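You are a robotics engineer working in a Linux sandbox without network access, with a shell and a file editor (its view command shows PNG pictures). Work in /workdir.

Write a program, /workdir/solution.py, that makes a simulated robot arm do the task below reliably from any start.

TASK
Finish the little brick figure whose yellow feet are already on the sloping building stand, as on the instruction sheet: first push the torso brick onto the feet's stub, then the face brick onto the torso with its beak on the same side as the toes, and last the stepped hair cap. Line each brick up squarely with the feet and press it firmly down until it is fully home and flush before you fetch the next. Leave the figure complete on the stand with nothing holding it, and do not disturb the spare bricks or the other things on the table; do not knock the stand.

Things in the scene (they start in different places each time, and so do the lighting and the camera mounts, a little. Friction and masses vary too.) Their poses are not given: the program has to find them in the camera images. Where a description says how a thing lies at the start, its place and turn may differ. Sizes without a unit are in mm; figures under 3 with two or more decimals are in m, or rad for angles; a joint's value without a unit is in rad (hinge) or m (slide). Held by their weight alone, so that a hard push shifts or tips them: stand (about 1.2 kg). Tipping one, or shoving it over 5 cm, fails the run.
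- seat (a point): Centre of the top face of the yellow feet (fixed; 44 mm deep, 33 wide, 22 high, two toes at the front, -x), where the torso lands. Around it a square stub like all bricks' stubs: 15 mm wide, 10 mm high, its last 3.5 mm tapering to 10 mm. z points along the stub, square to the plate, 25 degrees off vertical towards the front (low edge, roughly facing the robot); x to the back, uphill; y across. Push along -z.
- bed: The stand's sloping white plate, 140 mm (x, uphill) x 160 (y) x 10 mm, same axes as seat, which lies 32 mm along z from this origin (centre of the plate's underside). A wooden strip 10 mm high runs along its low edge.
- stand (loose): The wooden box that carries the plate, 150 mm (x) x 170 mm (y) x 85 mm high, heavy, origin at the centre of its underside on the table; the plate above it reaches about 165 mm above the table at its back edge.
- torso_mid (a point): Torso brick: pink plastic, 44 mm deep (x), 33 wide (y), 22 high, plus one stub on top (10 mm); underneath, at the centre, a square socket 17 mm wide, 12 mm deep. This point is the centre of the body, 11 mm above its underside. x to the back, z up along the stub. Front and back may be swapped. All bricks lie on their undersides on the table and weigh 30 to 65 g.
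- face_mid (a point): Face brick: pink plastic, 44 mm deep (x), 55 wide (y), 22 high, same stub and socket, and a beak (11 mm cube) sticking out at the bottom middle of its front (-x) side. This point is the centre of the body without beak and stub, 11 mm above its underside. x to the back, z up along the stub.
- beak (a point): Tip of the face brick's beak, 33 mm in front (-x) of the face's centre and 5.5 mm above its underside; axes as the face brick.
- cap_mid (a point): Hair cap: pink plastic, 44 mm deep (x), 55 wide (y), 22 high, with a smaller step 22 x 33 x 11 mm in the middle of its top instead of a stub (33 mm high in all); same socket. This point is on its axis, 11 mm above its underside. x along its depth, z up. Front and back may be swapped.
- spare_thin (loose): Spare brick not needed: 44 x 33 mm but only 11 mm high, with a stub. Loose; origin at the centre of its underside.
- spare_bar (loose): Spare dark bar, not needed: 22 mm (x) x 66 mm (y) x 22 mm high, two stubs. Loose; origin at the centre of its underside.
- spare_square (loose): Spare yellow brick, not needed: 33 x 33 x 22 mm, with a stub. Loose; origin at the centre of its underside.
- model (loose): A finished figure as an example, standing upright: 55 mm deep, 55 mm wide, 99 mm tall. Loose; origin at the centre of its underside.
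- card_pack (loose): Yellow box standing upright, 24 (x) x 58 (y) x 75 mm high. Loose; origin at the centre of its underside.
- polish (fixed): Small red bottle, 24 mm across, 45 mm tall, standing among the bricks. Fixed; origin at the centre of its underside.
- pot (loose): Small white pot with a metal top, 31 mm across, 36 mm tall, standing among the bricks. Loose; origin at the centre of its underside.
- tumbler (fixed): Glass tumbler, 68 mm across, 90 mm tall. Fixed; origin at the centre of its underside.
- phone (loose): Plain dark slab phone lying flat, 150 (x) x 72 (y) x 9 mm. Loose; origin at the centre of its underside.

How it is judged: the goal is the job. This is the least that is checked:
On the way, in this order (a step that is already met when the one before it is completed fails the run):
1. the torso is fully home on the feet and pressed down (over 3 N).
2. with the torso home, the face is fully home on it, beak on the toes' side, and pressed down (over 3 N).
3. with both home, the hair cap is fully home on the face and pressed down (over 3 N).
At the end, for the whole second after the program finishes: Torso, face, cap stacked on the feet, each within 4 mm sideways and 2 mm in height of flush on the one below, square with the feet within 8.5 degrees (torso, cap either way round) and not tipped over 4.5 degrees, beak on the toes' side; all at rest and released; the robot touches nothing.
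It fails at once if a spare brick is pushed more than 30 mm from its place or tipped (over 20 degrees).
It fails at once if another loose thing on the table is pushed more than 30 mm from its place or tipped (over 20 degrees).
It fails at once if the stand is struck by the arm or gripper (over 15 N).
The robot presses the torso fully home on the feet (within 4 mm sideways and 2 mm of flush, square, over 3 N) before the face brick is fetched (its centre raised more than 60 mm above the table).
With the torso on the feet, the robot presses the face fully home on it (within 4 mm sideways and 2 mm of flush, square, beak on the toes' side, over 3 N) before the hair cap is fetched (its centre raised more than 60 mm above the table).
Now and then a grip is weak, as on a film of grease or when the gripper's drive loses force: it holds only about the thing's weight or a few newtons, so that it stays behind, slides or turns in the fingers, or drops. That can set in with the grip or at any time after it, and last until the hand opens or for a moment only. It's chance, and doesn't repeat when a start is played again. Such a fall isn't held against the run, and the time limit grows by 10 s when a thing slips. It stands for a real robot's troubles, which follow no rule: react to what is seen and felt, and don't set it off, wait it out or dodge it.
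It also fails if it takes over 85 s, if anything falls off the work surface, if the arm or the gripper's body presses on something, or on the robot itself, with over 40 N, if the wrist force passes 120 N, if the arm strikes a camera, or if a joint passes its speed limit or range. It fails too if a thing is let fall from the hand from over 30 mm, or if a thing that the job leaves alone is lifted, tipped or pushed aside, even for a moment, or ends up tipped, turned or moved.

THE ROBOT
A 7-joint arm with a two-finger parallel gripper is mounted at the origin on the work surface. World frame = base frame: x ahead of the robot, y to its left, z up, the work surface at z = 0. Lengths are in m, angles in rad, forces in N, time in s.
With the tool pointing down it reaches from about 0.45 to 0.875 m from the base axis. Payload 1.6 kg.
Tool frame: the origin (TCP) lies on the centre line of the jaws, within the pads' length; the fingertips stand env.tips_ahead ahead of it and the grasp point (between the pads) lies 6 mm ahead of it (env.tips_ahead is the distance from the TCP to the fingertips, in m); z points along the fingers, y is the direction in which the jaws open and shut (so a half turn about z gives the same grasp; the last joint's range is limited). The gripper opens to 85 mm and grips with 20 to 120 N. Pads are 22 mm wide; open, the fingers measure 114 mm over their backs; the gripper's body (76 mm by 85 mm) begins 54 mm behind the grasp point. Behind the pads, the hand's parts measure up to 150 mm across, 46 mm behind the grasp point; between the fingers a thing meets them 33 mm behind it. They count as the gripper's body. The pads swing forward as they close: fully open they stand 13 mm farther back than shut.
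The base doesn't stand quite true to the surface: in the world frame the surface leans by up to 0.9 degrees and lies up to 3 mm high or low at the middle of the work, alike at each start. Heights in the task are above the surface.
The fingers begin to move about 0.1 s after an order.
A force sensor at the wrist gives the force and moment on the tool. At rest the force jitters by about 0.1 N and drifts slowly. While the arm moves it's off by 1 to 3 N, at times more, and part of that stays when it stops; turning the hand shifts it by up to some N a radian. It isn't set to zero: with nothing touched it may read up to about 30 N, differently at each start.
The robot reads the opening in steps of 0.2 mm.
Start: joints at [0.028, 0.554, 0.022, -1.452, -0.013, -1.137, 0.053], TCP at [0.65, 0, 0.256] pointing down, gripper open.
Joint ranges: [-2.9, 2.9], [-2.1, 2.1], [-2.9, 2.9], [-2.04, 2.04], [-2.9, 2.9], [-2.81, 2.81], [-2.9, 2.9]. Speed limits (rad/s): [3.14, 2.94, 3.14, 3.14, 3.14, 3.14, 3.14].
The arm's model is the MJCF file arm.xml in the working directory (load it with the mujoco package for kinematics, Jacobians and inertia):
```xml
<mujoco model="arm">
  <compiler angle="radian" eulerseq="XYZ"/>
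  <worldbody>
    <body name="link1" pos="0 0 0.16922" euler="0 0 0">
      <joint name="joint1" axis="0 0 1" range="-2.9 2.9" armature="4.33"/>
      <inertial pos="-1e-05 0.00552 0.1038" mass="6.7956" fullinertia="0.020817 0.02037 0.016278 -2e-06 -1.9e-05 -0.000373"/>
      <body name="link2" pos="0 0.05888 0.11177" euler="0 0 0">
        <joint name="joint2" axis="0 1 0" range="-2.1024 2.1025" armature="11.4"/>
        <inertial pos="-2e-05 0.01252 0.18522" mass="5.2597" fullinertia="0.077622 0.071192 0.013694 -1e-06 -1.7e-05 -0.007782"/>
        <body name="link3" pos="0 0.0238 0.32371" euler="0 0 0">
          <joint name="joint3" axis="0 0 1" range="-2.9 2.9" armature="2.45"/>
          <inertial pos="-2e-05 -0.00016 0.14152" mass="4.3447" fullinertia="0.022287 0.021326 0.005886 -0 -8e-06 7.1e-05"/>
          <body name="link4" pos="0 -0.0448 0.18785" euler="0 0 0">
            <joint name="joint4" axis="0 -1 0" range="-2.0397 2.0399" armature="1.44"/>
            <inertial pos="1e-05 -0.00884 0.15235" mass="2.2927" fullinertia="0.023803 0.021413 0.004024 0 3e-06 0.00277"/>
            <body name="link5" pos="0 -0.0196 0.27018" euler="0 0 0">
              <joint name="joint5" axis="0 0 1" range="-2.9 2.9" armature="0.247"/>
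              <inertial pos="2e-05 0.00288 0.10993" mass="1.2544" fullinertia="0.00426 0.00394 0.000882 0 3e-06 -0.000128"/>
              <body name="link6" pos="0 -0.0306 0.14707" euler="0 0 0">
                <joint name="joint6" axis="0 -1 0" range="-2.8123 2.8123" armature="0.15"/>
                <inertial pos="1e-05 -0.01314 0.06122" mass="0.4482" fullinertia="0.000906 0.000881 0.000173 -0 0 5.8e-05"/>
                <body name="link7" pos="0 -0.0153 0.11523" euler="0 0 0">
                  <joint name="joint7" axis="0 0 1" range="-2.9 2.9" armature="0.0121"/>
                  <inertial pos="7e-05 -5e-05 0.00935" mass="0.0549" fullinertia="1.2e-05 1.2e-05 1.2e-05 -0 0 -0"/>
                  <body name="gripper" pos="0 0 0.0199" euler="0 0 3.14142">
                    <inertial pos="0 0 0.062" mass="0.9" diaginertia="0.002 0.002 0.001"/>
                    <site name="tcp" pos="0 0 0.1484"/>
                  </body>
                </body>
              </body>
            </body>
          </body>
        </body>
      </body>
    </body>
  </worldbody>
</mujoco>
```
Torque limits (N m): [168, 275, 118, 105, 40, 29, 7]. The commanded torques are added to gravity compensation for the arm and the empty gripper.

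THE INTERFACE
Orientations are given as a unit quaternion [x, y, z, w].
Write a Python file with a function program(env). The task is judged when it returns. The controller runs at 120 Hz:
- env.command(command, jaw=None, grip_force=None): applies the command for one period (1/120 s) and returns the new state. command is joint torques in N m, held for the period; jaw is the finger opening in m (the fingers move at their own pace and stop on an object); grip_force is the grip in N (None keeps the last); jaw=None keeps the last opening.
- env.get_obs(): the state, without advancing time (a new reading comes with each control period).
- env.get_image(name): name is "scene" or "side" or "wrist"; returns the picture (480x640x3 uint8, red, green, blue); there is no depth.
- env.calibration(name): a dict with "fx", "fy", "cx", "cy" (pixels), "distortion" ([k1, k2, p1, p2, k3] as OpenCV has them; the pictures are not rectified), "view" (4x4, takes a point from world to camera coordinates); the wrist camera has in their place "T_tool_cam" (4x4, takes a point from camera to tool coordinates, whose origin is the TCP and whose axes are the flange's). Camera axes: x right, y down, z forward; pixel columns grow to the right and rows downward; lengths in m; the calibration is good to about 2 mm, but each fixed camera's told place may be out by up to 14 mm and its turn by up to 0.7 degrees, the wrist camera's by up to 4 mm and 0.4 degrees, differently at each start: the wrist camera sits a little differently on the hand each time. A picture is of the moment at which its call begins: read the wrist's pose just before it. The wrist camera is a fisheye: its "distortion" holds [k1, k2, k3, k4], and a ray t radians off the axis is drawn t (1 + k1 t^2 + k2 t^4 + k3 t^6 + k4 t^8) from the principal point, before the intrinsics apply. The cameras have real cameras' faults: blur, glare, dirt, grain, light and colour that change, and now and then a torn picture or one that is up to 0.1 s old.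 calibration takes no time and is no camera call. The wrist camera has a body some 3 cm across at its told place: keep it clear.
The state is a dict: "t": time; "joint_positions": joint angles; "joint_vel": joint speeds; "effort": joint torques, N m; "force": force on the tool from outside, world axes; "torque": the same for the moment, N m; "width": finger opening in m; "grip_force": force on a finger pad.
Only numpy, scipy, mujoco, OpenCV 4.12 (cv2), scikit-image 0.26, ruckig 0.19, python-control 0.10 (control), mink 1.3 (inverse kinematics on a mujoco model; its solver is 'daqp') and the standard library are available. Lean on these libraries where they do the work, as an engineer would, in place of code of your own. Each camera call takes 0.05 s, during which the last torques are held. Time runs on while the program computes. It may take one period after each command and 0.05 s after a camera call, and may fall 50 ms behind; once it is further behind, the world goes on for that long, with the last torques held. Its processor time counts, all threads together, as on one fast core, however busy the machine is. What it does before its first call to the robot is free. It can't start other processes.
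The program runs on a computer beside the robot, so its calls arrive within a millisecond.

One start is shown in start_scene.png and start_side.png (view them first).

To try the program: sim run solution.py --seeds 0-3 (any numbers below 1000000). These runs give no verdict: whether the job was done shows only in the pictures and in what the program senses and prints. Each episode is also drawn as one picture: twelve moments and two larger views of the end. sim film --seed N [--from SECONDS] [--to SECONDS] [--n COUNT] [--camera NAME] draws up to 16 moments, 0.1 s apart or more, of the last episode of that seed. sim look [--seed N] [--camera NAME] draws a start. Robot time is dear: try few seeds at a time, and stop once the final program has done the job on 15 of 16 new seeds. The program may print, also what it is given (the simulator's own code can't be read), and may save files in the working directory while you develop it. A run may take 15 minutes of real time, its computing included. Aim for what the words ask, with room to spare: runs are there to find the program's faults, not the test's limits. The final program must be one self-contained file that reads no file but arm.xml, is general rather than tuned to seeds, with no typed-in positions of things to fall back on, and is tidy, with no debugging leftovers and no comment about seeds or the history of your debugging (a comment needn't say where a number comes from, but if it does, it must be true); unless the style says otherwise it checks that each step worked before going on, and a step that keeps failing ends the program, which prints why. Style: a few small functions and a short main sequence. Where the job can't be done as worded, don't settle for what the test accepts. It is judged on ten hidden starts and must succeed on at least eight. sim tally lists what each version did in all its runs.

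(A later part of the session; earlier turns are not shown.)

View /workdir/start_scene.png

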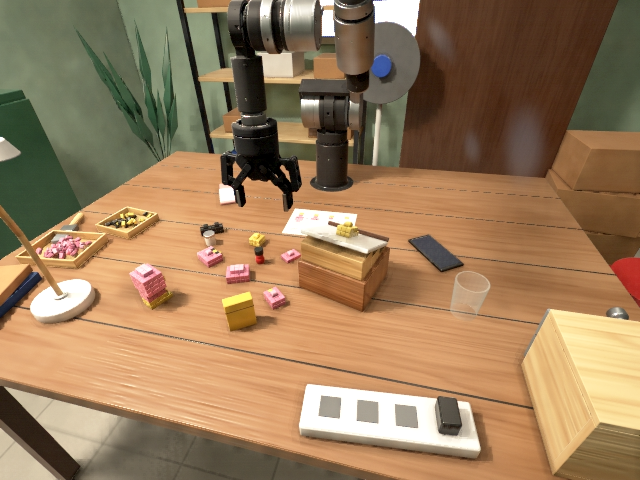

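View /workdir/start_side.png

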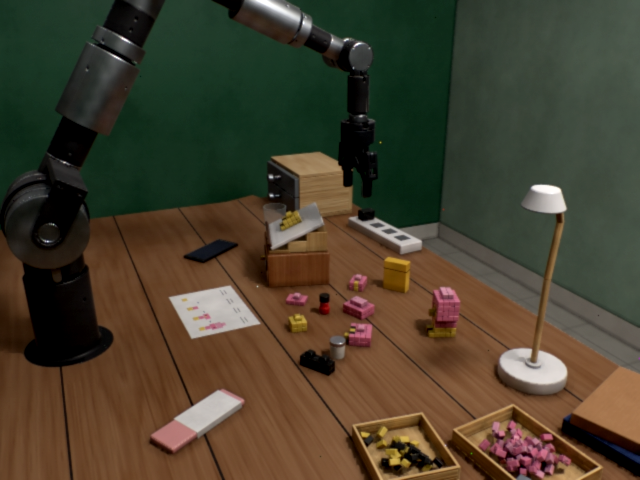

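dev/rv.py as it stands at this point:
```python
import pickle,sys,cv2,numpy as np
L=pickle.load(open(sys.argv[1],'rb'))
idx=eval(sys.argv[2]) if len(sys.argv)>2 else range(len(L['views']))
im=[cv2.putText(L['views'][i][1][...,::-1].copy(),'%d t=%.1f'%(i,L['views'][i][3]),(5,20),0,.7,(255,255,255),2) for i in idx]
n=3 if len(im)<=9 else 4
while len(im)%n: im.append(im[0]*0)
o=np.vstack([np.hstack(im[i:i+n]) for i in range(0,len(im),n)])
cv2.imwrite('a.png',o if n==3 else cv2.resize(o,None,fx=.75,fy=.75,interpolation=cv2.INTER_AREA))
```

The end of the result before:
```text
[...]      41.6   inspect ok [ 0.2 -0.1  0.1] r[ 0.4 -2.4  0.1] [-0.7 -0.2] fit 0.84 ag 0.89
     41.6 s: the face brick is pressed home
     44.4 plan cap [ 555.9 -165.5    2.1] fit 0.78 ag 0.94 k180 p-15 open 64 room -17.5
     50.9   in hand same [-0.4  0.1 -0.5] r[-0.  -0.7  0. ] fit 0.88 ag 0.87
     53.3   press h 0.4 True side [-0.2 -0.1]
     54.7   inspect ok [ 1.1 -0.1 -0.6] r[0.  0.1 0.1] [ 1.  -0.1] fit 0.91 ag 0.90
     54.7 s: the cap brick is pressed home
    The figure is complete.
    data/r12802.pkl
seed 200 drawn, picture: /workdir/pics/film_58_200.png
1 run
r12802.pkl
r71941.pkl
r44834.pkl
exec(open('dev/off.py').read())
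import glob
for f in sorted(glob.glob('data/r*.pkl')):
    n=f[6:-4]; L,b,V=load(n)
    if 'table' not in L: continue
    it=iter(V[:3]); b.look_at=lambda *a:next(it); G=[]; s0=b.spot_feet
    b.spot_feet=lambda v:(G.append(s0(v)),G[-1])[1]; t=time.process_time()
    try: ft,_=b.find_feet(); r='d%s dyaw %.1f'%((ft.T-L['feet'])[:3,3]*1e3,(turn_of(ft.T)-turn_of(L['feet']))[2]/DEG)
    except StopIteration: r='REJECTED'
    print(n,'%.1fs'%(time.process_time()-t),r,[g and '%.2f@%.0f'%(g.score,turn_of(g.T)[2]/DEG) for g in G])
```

```bash
cd /workdir && cat dev/off.py; cat dev/ob.py; python dev/rv.py data/r12802.pkl '[0,1,2,3,6,7,8]' 
```

View /workdir/a.png

```text
import sys,pickle
exec(open('/workdir/solution.py').read())
np.set_printoptions(precision=1,suppress=True,linewidth=170)
def load(n):
    L=pickle.load(open('/workdir/data/r%s.pkl'%n,'rb'))
    class E:
        tips_ahead=.025
        def get_obs(s): return dict(joint_positions=np.zeros(7),force=np.zeros(3))
        def calibration(s,n): return L['cal']
    Arm.breathe=lambda s:None
    return L,Scene(E(),Arm(E())),[View(v[1],v[0],v[2],colour_cast(L['views'][0][1])) for v in L['views']]
def P(T): return f"{T[:3,3]*1e3} r{turn_of(T)/DEG}"
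def paint(v,raw):
    im=raw[...,::-1].copy(); im[v.labels==1]=(255,0,255); im[v.labels==2]=(0,255,255); im[v.table]//=3; return im
S={s.name:s for s in PINK_SHAPES}
def overlay(eye,v,raw,m,reach=2,size=480):
    r=eye.trace(v,m,reach*MM); tc=inv(eye.camera(v))@m.T
    ctr=eye.pixels(apply(tc,np.array([[0,0,.011]])))[0]; k=norm(tc[:3,3])/419/.085*size
    M=np.array([[k,0,size/2-k*ctr[0]],[0,k,size/2-k*ctr[1]]]); im=cv2.warpAffine(cv2.convertScaleAbs(raw[...,::-1],alpha=1.5),M,(size,size),flags=cv2.INTER_CUBIC)
    if len(r):
      p=eye.pixels(apply(tc,r[:,:3])); e=r[:,5]-(p*r[:,3:5]).sum(1)
      for a,n,ee,w in zip(p,r[:,3:5],e,r[:,6]):
        cv2.circle(im,tuple((M@[*a,1]).round().astype(int)),2,(0,255,0) if w==.5 else (255,255,0),-1); cv2.circle(im,tuple((M@[*(a+n*ee),1]).round().astype(int)),2,(0,0,255),-1)
    return im
def grid(o,f,n=4):
    while len(o)%n: o.append(o[0]*0)
    cv2.imwrite(f,np.vstack([np.hstack(o[i:i+n]) for i in range(0,len(o),n)]))
import pickle,sys,numpy as np,matplotlib; matplotlib.use('Agg'); import matplotlib.pyplot as P
E=[e for f in sys.argv[1:] for e in pickle.load(open(f,'rb'))['ev'] if e[0]=='obst']
n=(len(E)+5)//6
fig,ax=P.subplots(n,6,figsize=(19,3.3*n),squeeze=False)
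for a,(_,T,p,r) in zip(ax.ravel(),E):
    q=(p-T[:3,3])*1e3; q=q[np.argsort(q[:,2])]; a.scatter(-q[:,1],q[:,0],c=q[:,2],s=14,vmin=0,vmax=90,cmap='jet',marker='s'); a.axis([-95,95,-95,95])
    G=T@r[0]
    for s in(-1,1):
        c=np.array([[x,s*(r[2]/2+y),0,1] for x,y in((-.011,0),(.011,0),(.011,.0145),(-.011,.0145),(-.011,0))])@G.T; c=(c[:,:3]-T[:3,3])*1e3; a.plot(-c[:,1],c[:,0],'k')
P.tight_layout();P.savefig('b.png',dpi=100)
```

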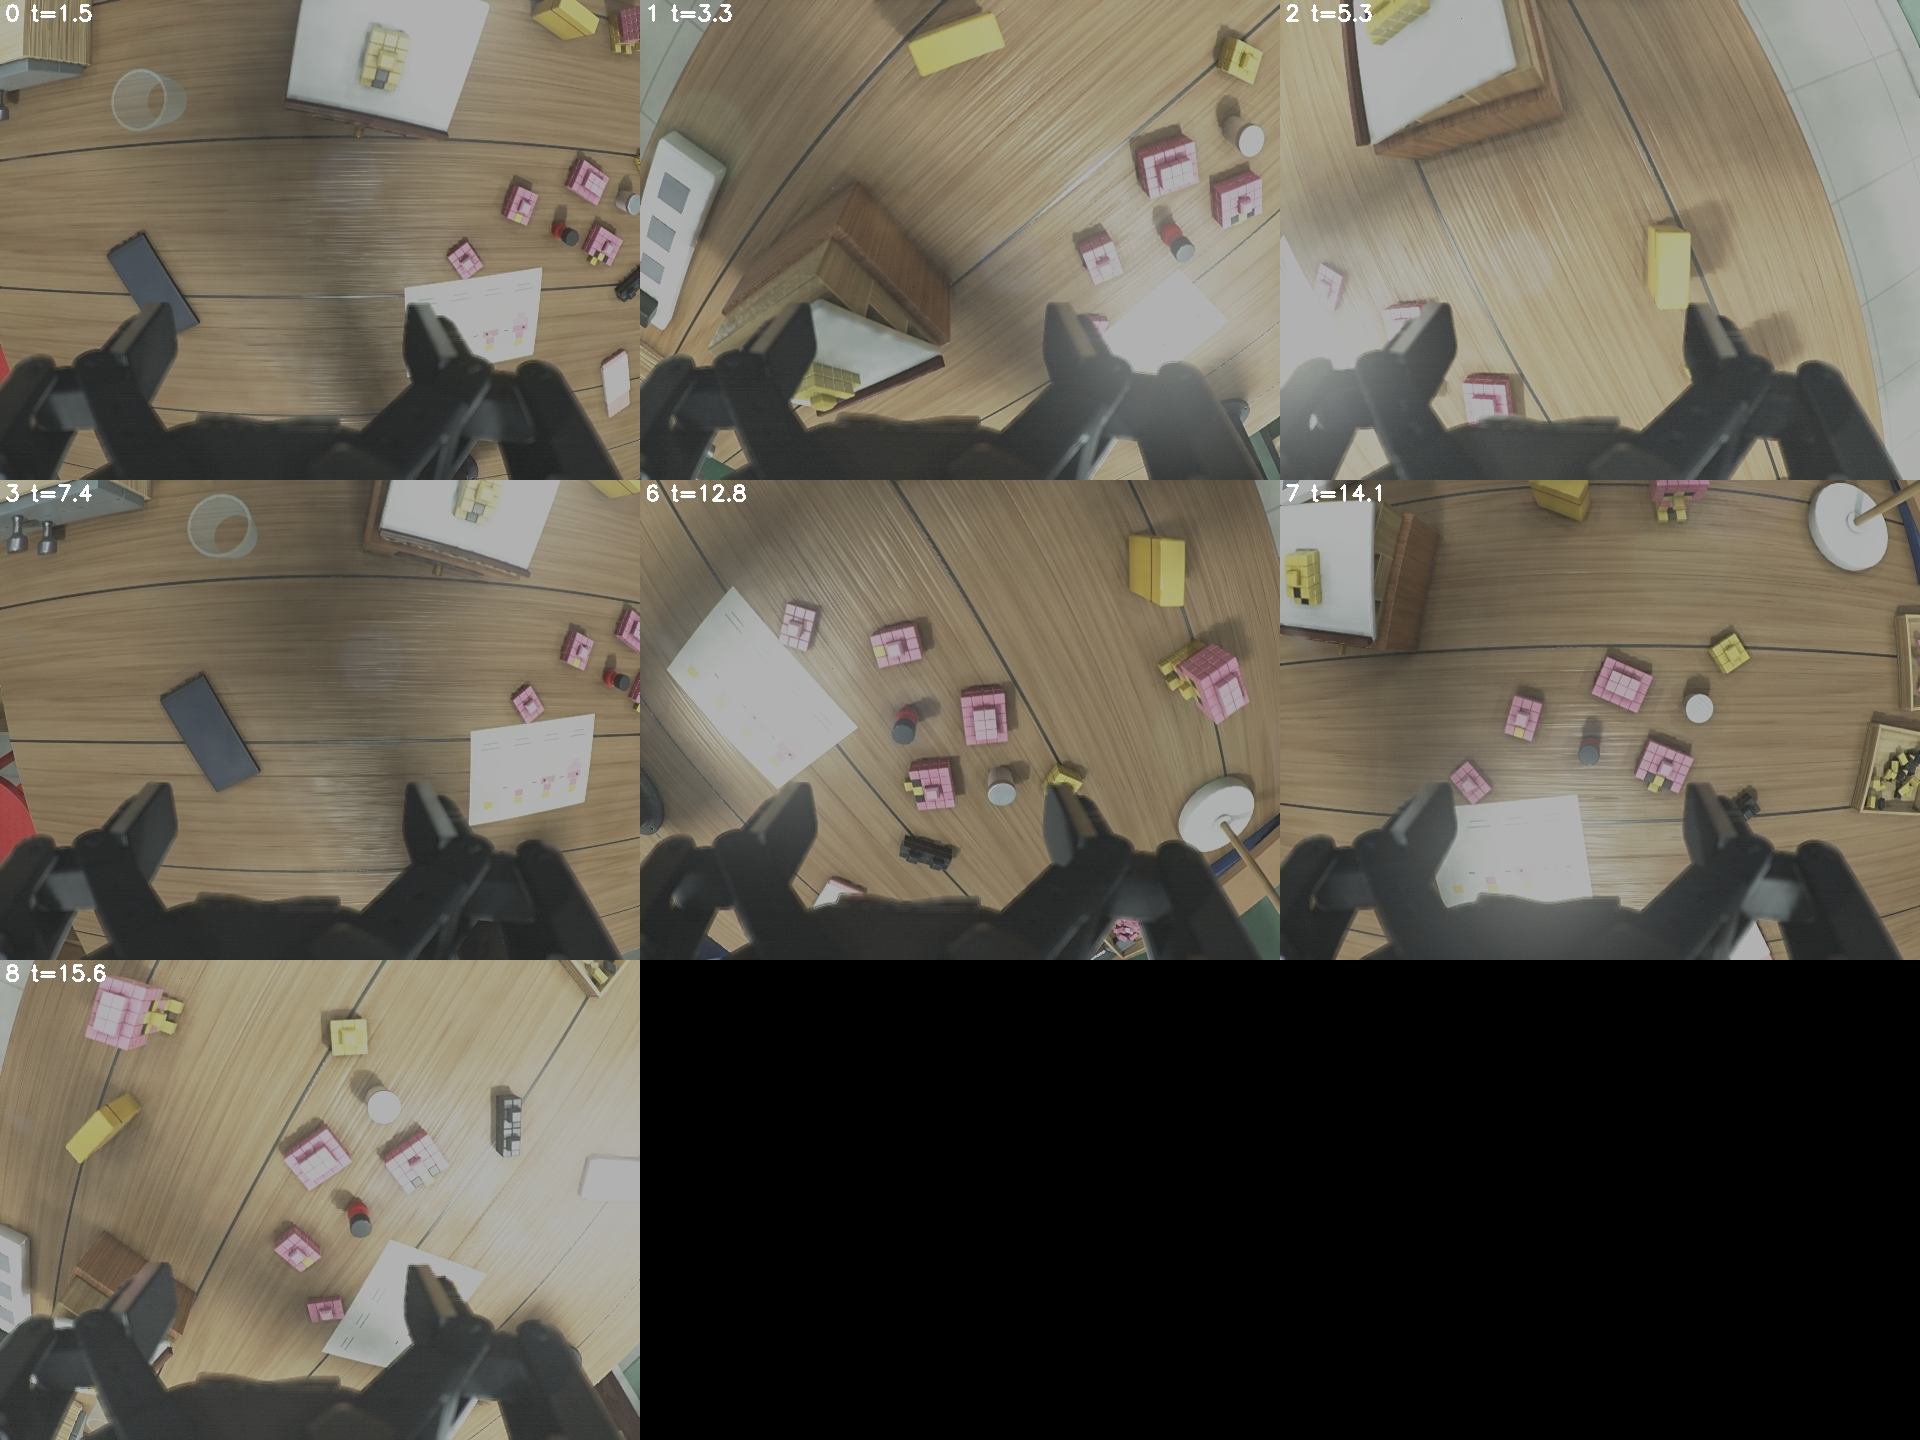

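```bash
cd /workdir && md5sum solution.py && sim run solution.py --seeds 208-215
```

```text
ca318dd72d8d4f90ae7eb0dd7b454750  solution.py
seed 208: ran (45.94 s, 0.15 s of it while the program computed)
  peaks (forces smoothed over 0.04 s; joint_speed as a share of its limit): {'wrist_N': 12.95, 'joint_speed': 0.61}
  printed:
     22.1 s: the torso brick is pressed home
     33.4 s: the face brick is pressed home
     44.6 s: the cap brick is pressed home
    The figure is complete.
seed 209: ran (60.47 s, 0.3 s of it while the program computed)
  peaks (forces smoothed over 0.04 s; joint_speed as a share of its limit): {'wrist_N': 12.69, 'joint_speed': 0.61}
  printed:
     22.6 s: the torso brick is pressed home
     28.1 s: the face brick slipped out of the hand
     28.1 s: looking for the face brick
     48.1 s: the face brick is pressed home
     59.2 s: the cap brick is pressed home
    The figure is complete.
seed 210: ran (47.93 s, 0.25 s of it while the program computed)
  peaks (forces smoothed over 0.04 s; joint_speed as a share of its limit): {'wrist_N': 11.32, 'joint_speed': 0.61}
  printed:
     23.2 s: the torso brick is pressed home
     34.6 s: the face brick is pressed home
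     46.6 s: the cap brick is pressed home
    The figure is complete.
seed 211: ran (47.01 s, 0.2 s of it while the program computed)
  peaks (forces smoothed over 0.04 s; joint_speed as a share of its limit): {'wrist_N': 11.87, 'joint_speed': 0.61}
  printed:
     22.2 s: the torso brick is pressed home
     34.2 s: the face brick is pressed home
     45.7 s: the cap brick is pressed home
    The figure is complete.
seed 212: ran (44.61 s, 0.15 s of it while the program computed)
  peaks (forces smoothed over 0.04 s; joint_speed as a share of its limit): {'wrist_N': 12.71, 'joint_speed': 0.61}
  printed:
     22.2 s: the torso brick is pressed home
     32.8 s: the face brick is pressed home
     43.3 s: the cap brick is pressed home
    The figure is complete.
seed 213: ran (46.56 s, 0.2 s of it while the program computed)
  peaks (forces smoothed over 0.04 s; joint_speed as a share of its limit): {'wrist_N': 11.98, 'joint_speed': 0.61}
  printed:
     22.7 s: the torso brick is pressed home
     33.9 s: the face brick is pressed home
     45.3 s: the cap brick is pressed home
    The figure is complete.
seed 214: ran (63.43 s, 0.45 s of it while the program computed)
  peaks (forces smoothed over 0.04 s; joint_speed as a share of its limit): {'wrist_N': 12.59, 'joint_speed': 0.61}
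  printed:
     13.3 s: looking for the torso brick
     32.5 s: the brick stopped high: gripping afresh
     35.7 s: the torso brick is pressed home
     45.9 s: the brick stopped high: gripping afresh
     49.1 s: the face brick is pressed home
     58.9 s: the brick stopped high: gripping afresh
     62.1 s: the cap brick is pressed home
    The figure is complete.
seed 215: ran (45.18 s, 0.05 s of it while the program computed)
  peaks (forces smoothed over 0.04 s; joint_speed as a share of its limit): {'wrist_N': 12.33, 'joint_speed': 0.61}
  printed:
     22.3 s: the torso brick is pressed home
     33.5 s: the face brick is pressed home
     43.9 s: the cap brick is pressed home
    The figure is complete.
seed 208 drawn, picture: /workdir/pics/film_66_208.png
seed 209 drawn, picture: /workdir/pics/film_66_209.png
seed 210 drawn, picture: /workdir/pics/film_66_210.png
seed 211 drawn, picture: /workdir/pics/film_66_211.png
seed 212 drawn, picture: /workdir/pics/film_66_212.png
seed 213 drawn, picture: /workdir/pics/film_66_213.png
seed 214 drawn, picture: /workdir/pics/film_66_214.png
seed 215 drawn, picture: /workdir/pics/film_66_215.png
8 run
```

```bash
cd /workdir && python - <<'E'
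import cv2,numpy as np
for name,(p,seeds) in {'a':(56,range(200,208)),'b':(66,range(208,216))}.items():
    rows=[]
    for s in seeds:
        im=cv2.imread(f'pics/film_{p}_{s}.png')
        a=im[50:225,0:300]; b=im[500:675,900:1200]
        a,b=[cv2.resize(x[10:130,30:270],(520,260),interpolation=cv2.INTER_CUBIC) for x in (a,b)]
        w=cv2.resize(im[770:1000,180:410],(260,260),interpolation=cv2.INTER_CUBIC)
        sd=cv2.resize(cv2.convertScaleAbs(im[810:940,790:990],alpha=1.4),(400,260),interpolation=cv2.INTER_CUBIC)
        r=np.hstack([a,b,w,sd]); cv2.putText(r,str(s),(5,25),0,.9,(0,255,255),2); rows.append(r)
    cv2.imwrite(name+'.png',np.vstack(rows))
E
sim tally | tail -15
```

View /workdir/a.png

View /workdir/b.png

View /workdir/pics/film_66_209.png

View /workdir/pics/film_66_214.png

```text
versions 1-2: 3 runs
version 3, dbg.py: 1 runs, on seeds 1; peak wrist force 23 N, highest fall 0 mm
version 4, dbg.py: 8 runs, on seeds 4-11; peak wrist force 12 N, highest fall 0 mm
version 5, dbg.py: 3 runs, on seeds 7-9; peak wrist force 13 N, highest fall 0 mm
version 6, drop.py: 3 runs, on seeds 7,10-11; peak wrist force 12 N, highest fall 128 mm
version 7, dbg.py: 6 runs, on seeds 4,12-16; peak wrist force 13 N, highest fall 0 mm
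version 8, dbg.py: 5 runs, on seeds 12-16; peak wrist force 13 N, highest fall 0 mm
version 9, drop.py: 5 runs, on seeds 10-11,17-19; peak wrist force 13 N, highest fall 172 mm
version 10, drop.py: 4 runs, on seeds 20-23; peak wrist force 17 N, highest fall 177 mm
version 11, solution.py: 8 runs, on seeds 100-107; peak wrist force 13 N, highest fall 0 mm
version 12, dbg2.py: 1 runs, on seeds 102; peak wrist force 12 N, highest fall 0 mm
version 13, solution.py as it stands: 17 runs, on seeds 102,200-215; peak wrist force 15 N, highest fall 0 mm
version 14, dbg.py: 2 runs, on seeds 200,207; peak wrist force 13 N, highest fall 0 mm
```

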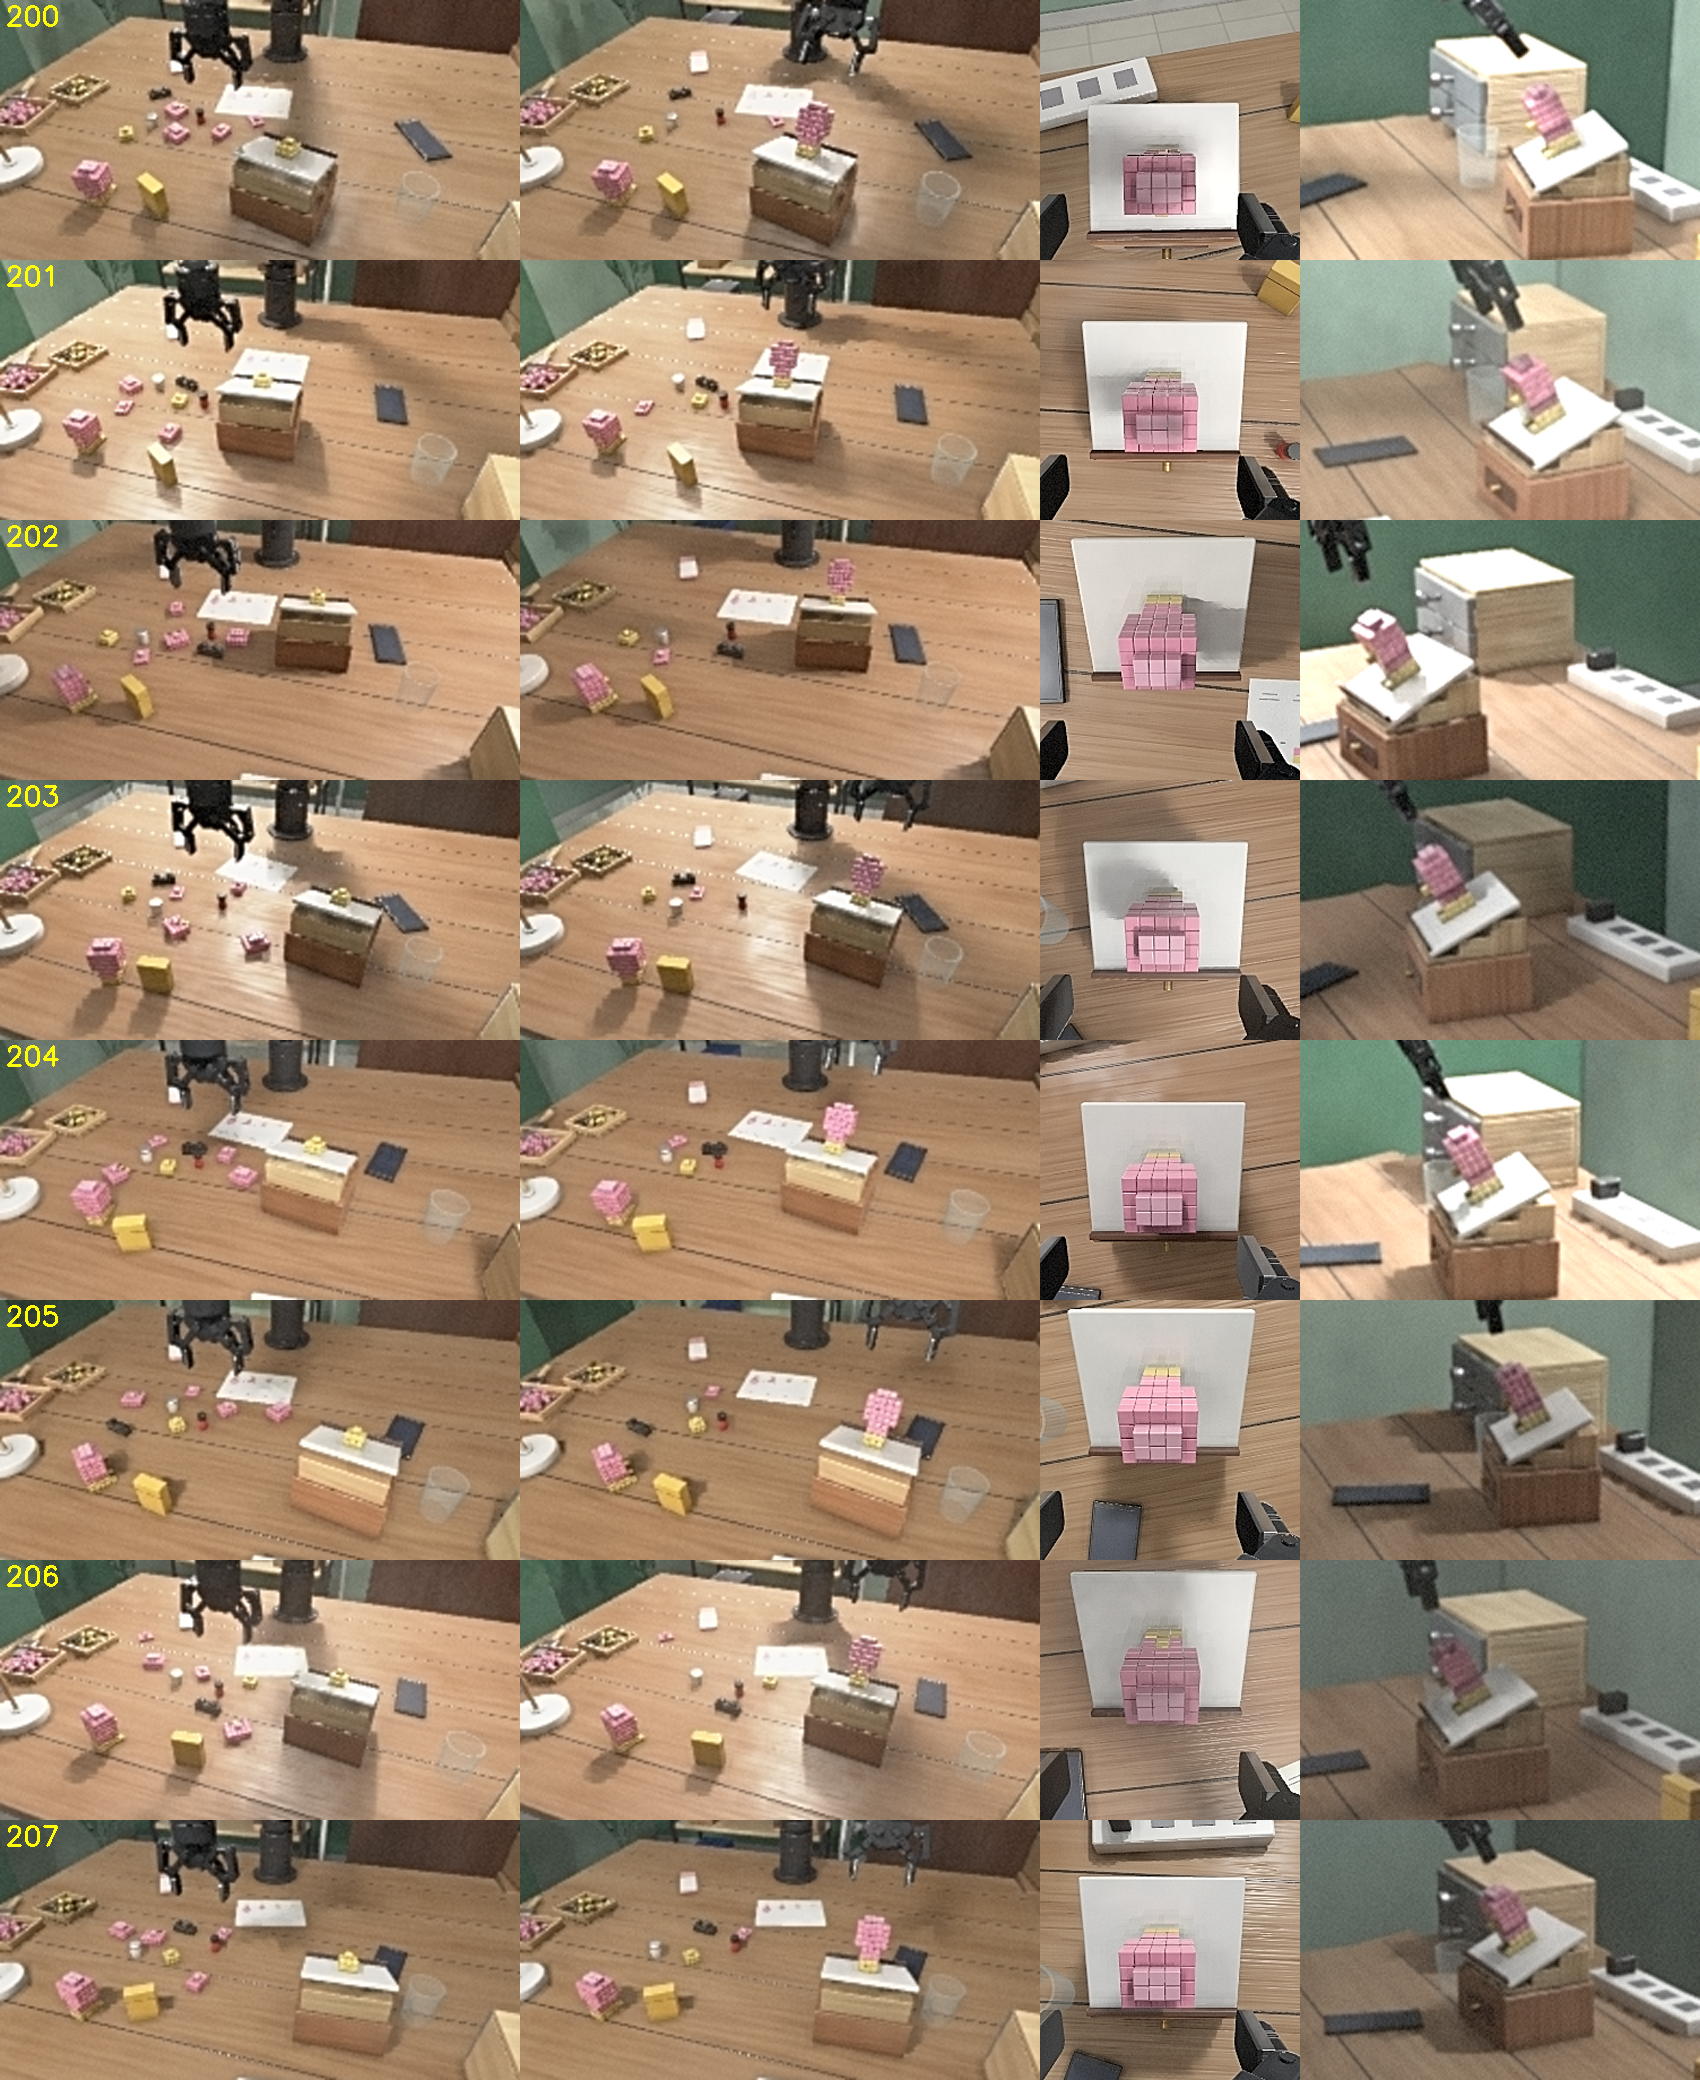

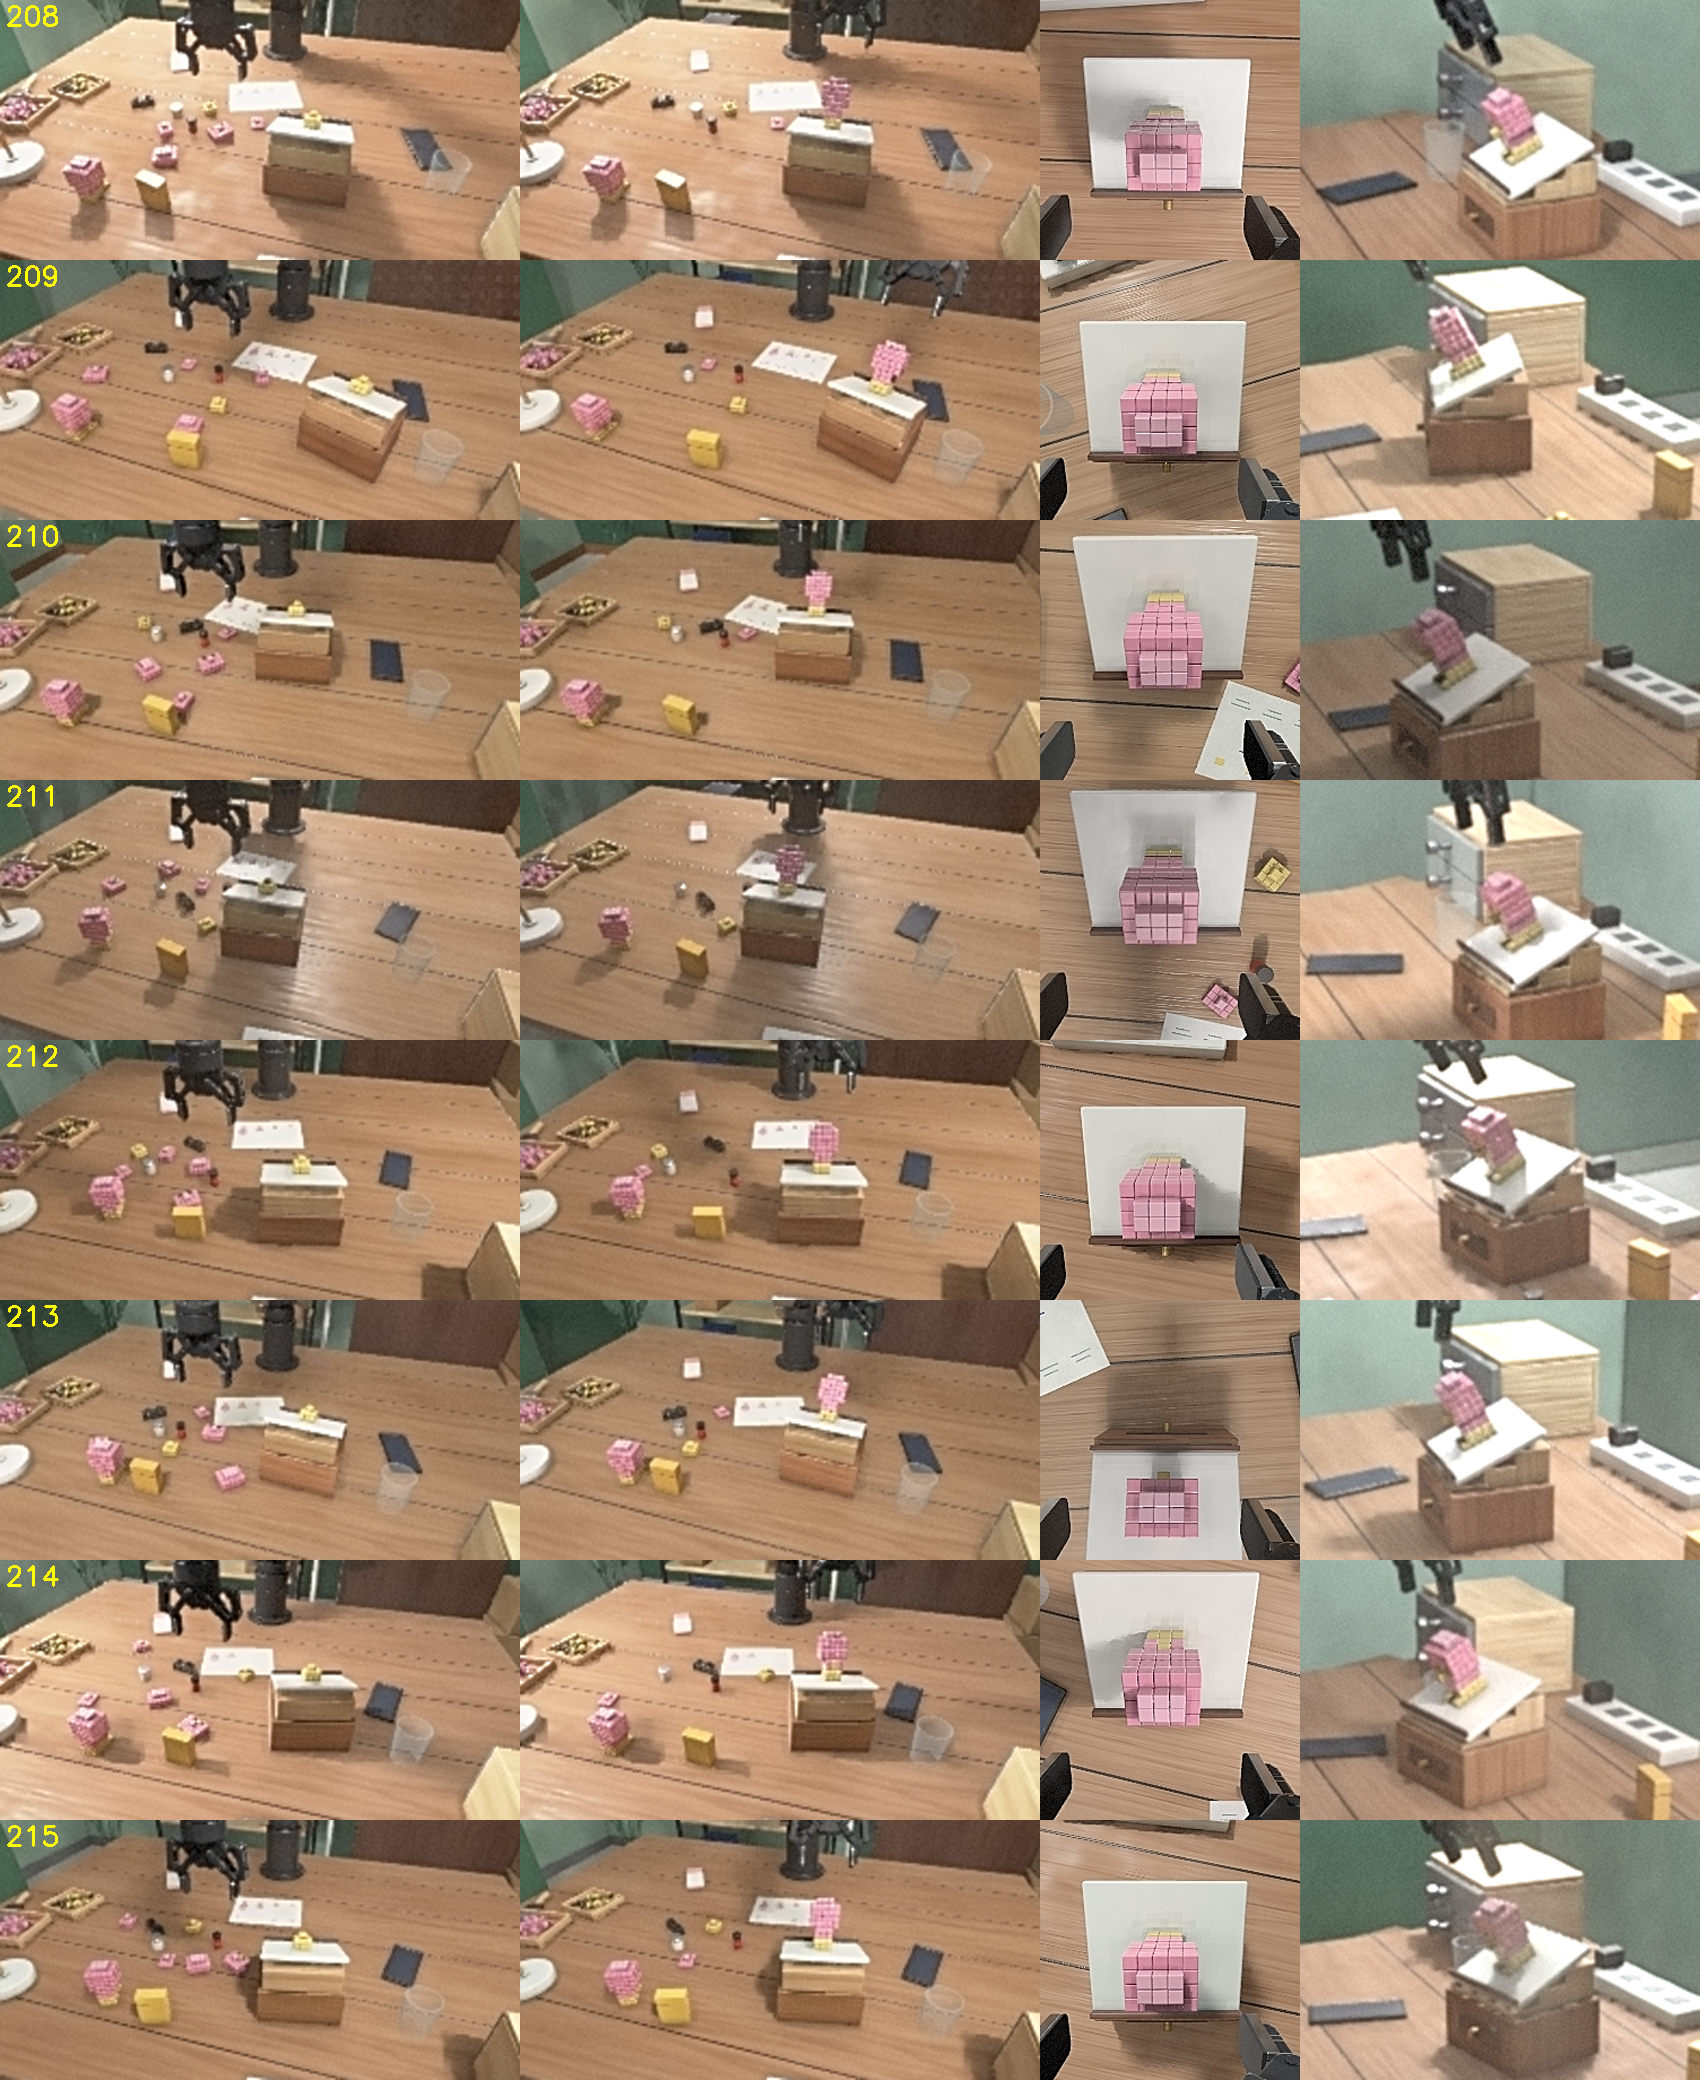

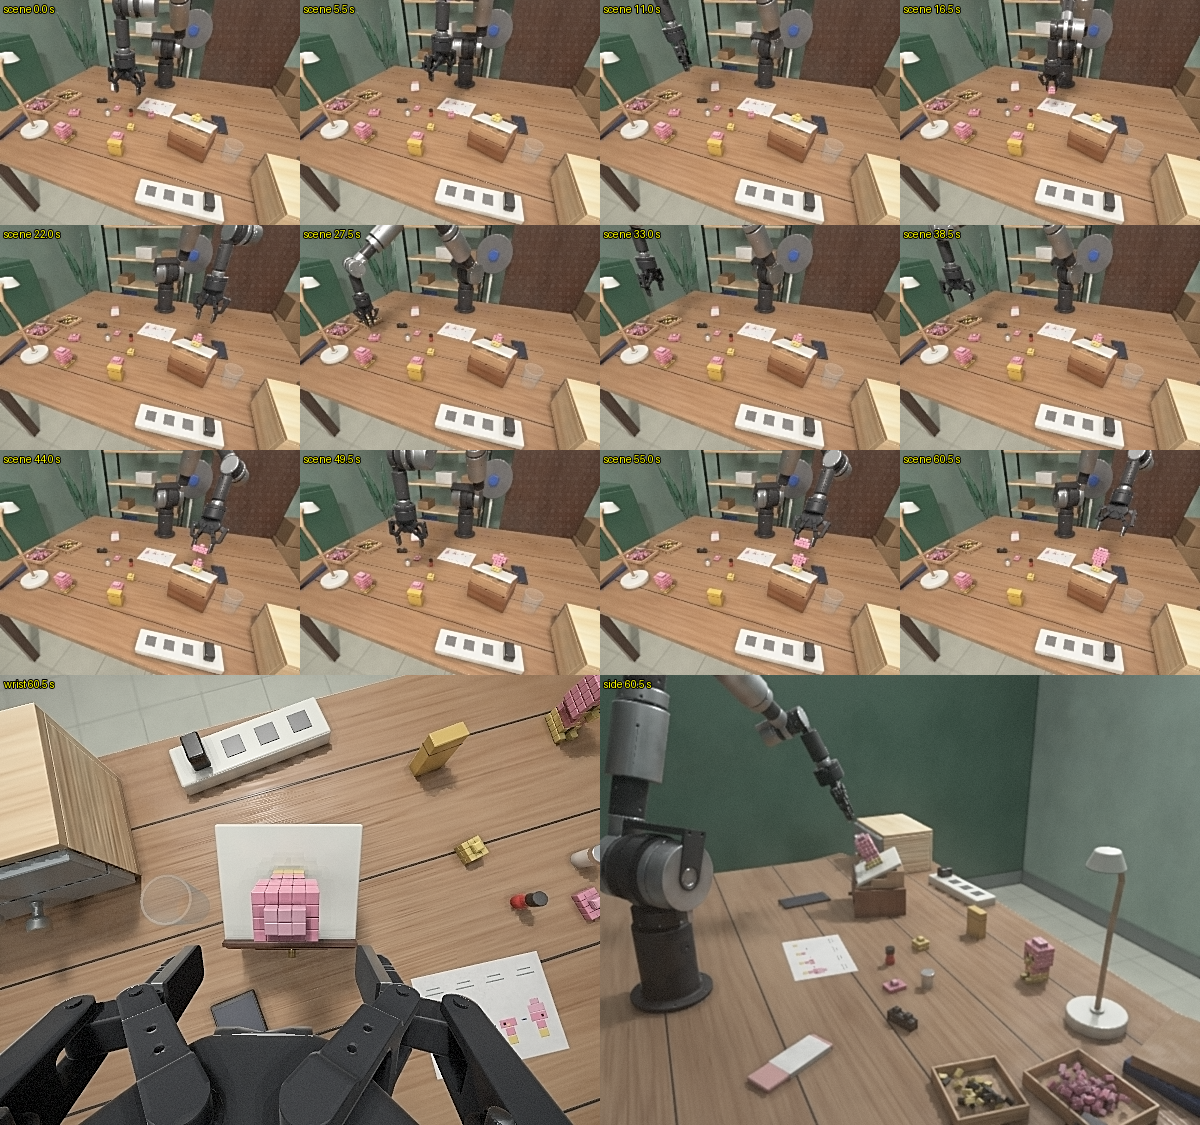

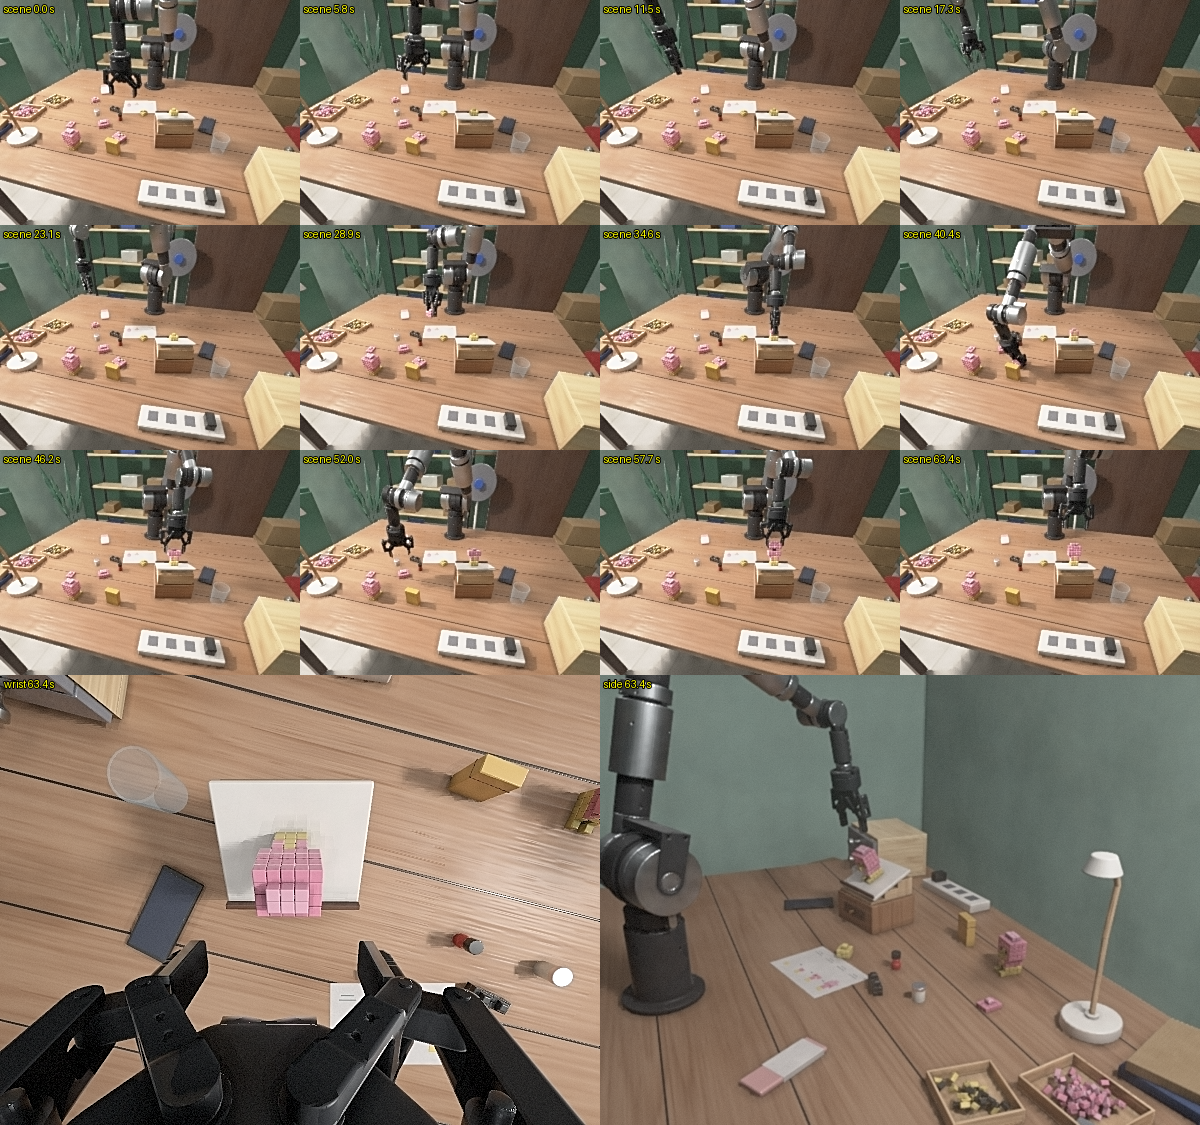

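```bash
cd /workdir && md5sum solution.py; wc -l solution.py; grep -nE "open\(|pickle|imwrite|from_xml|print\(|debug|TODO" solution.py; grep -n "#.*seed" solution.py; python -m py_compile solution.py && echo ok
```

```text
ca318dd72d8d4f90ae7eb0dd7b454750  solution.py
1137 solution.py
467:        self.model = mujoco.MjModel.from_xml_path("arm.xml")
482:        print(f"{self.obs['t']:5.1f} s: {event}")
1135:        print("The figure is complete.")
1137:        print(f"Stopped: {why}.")
ok
```

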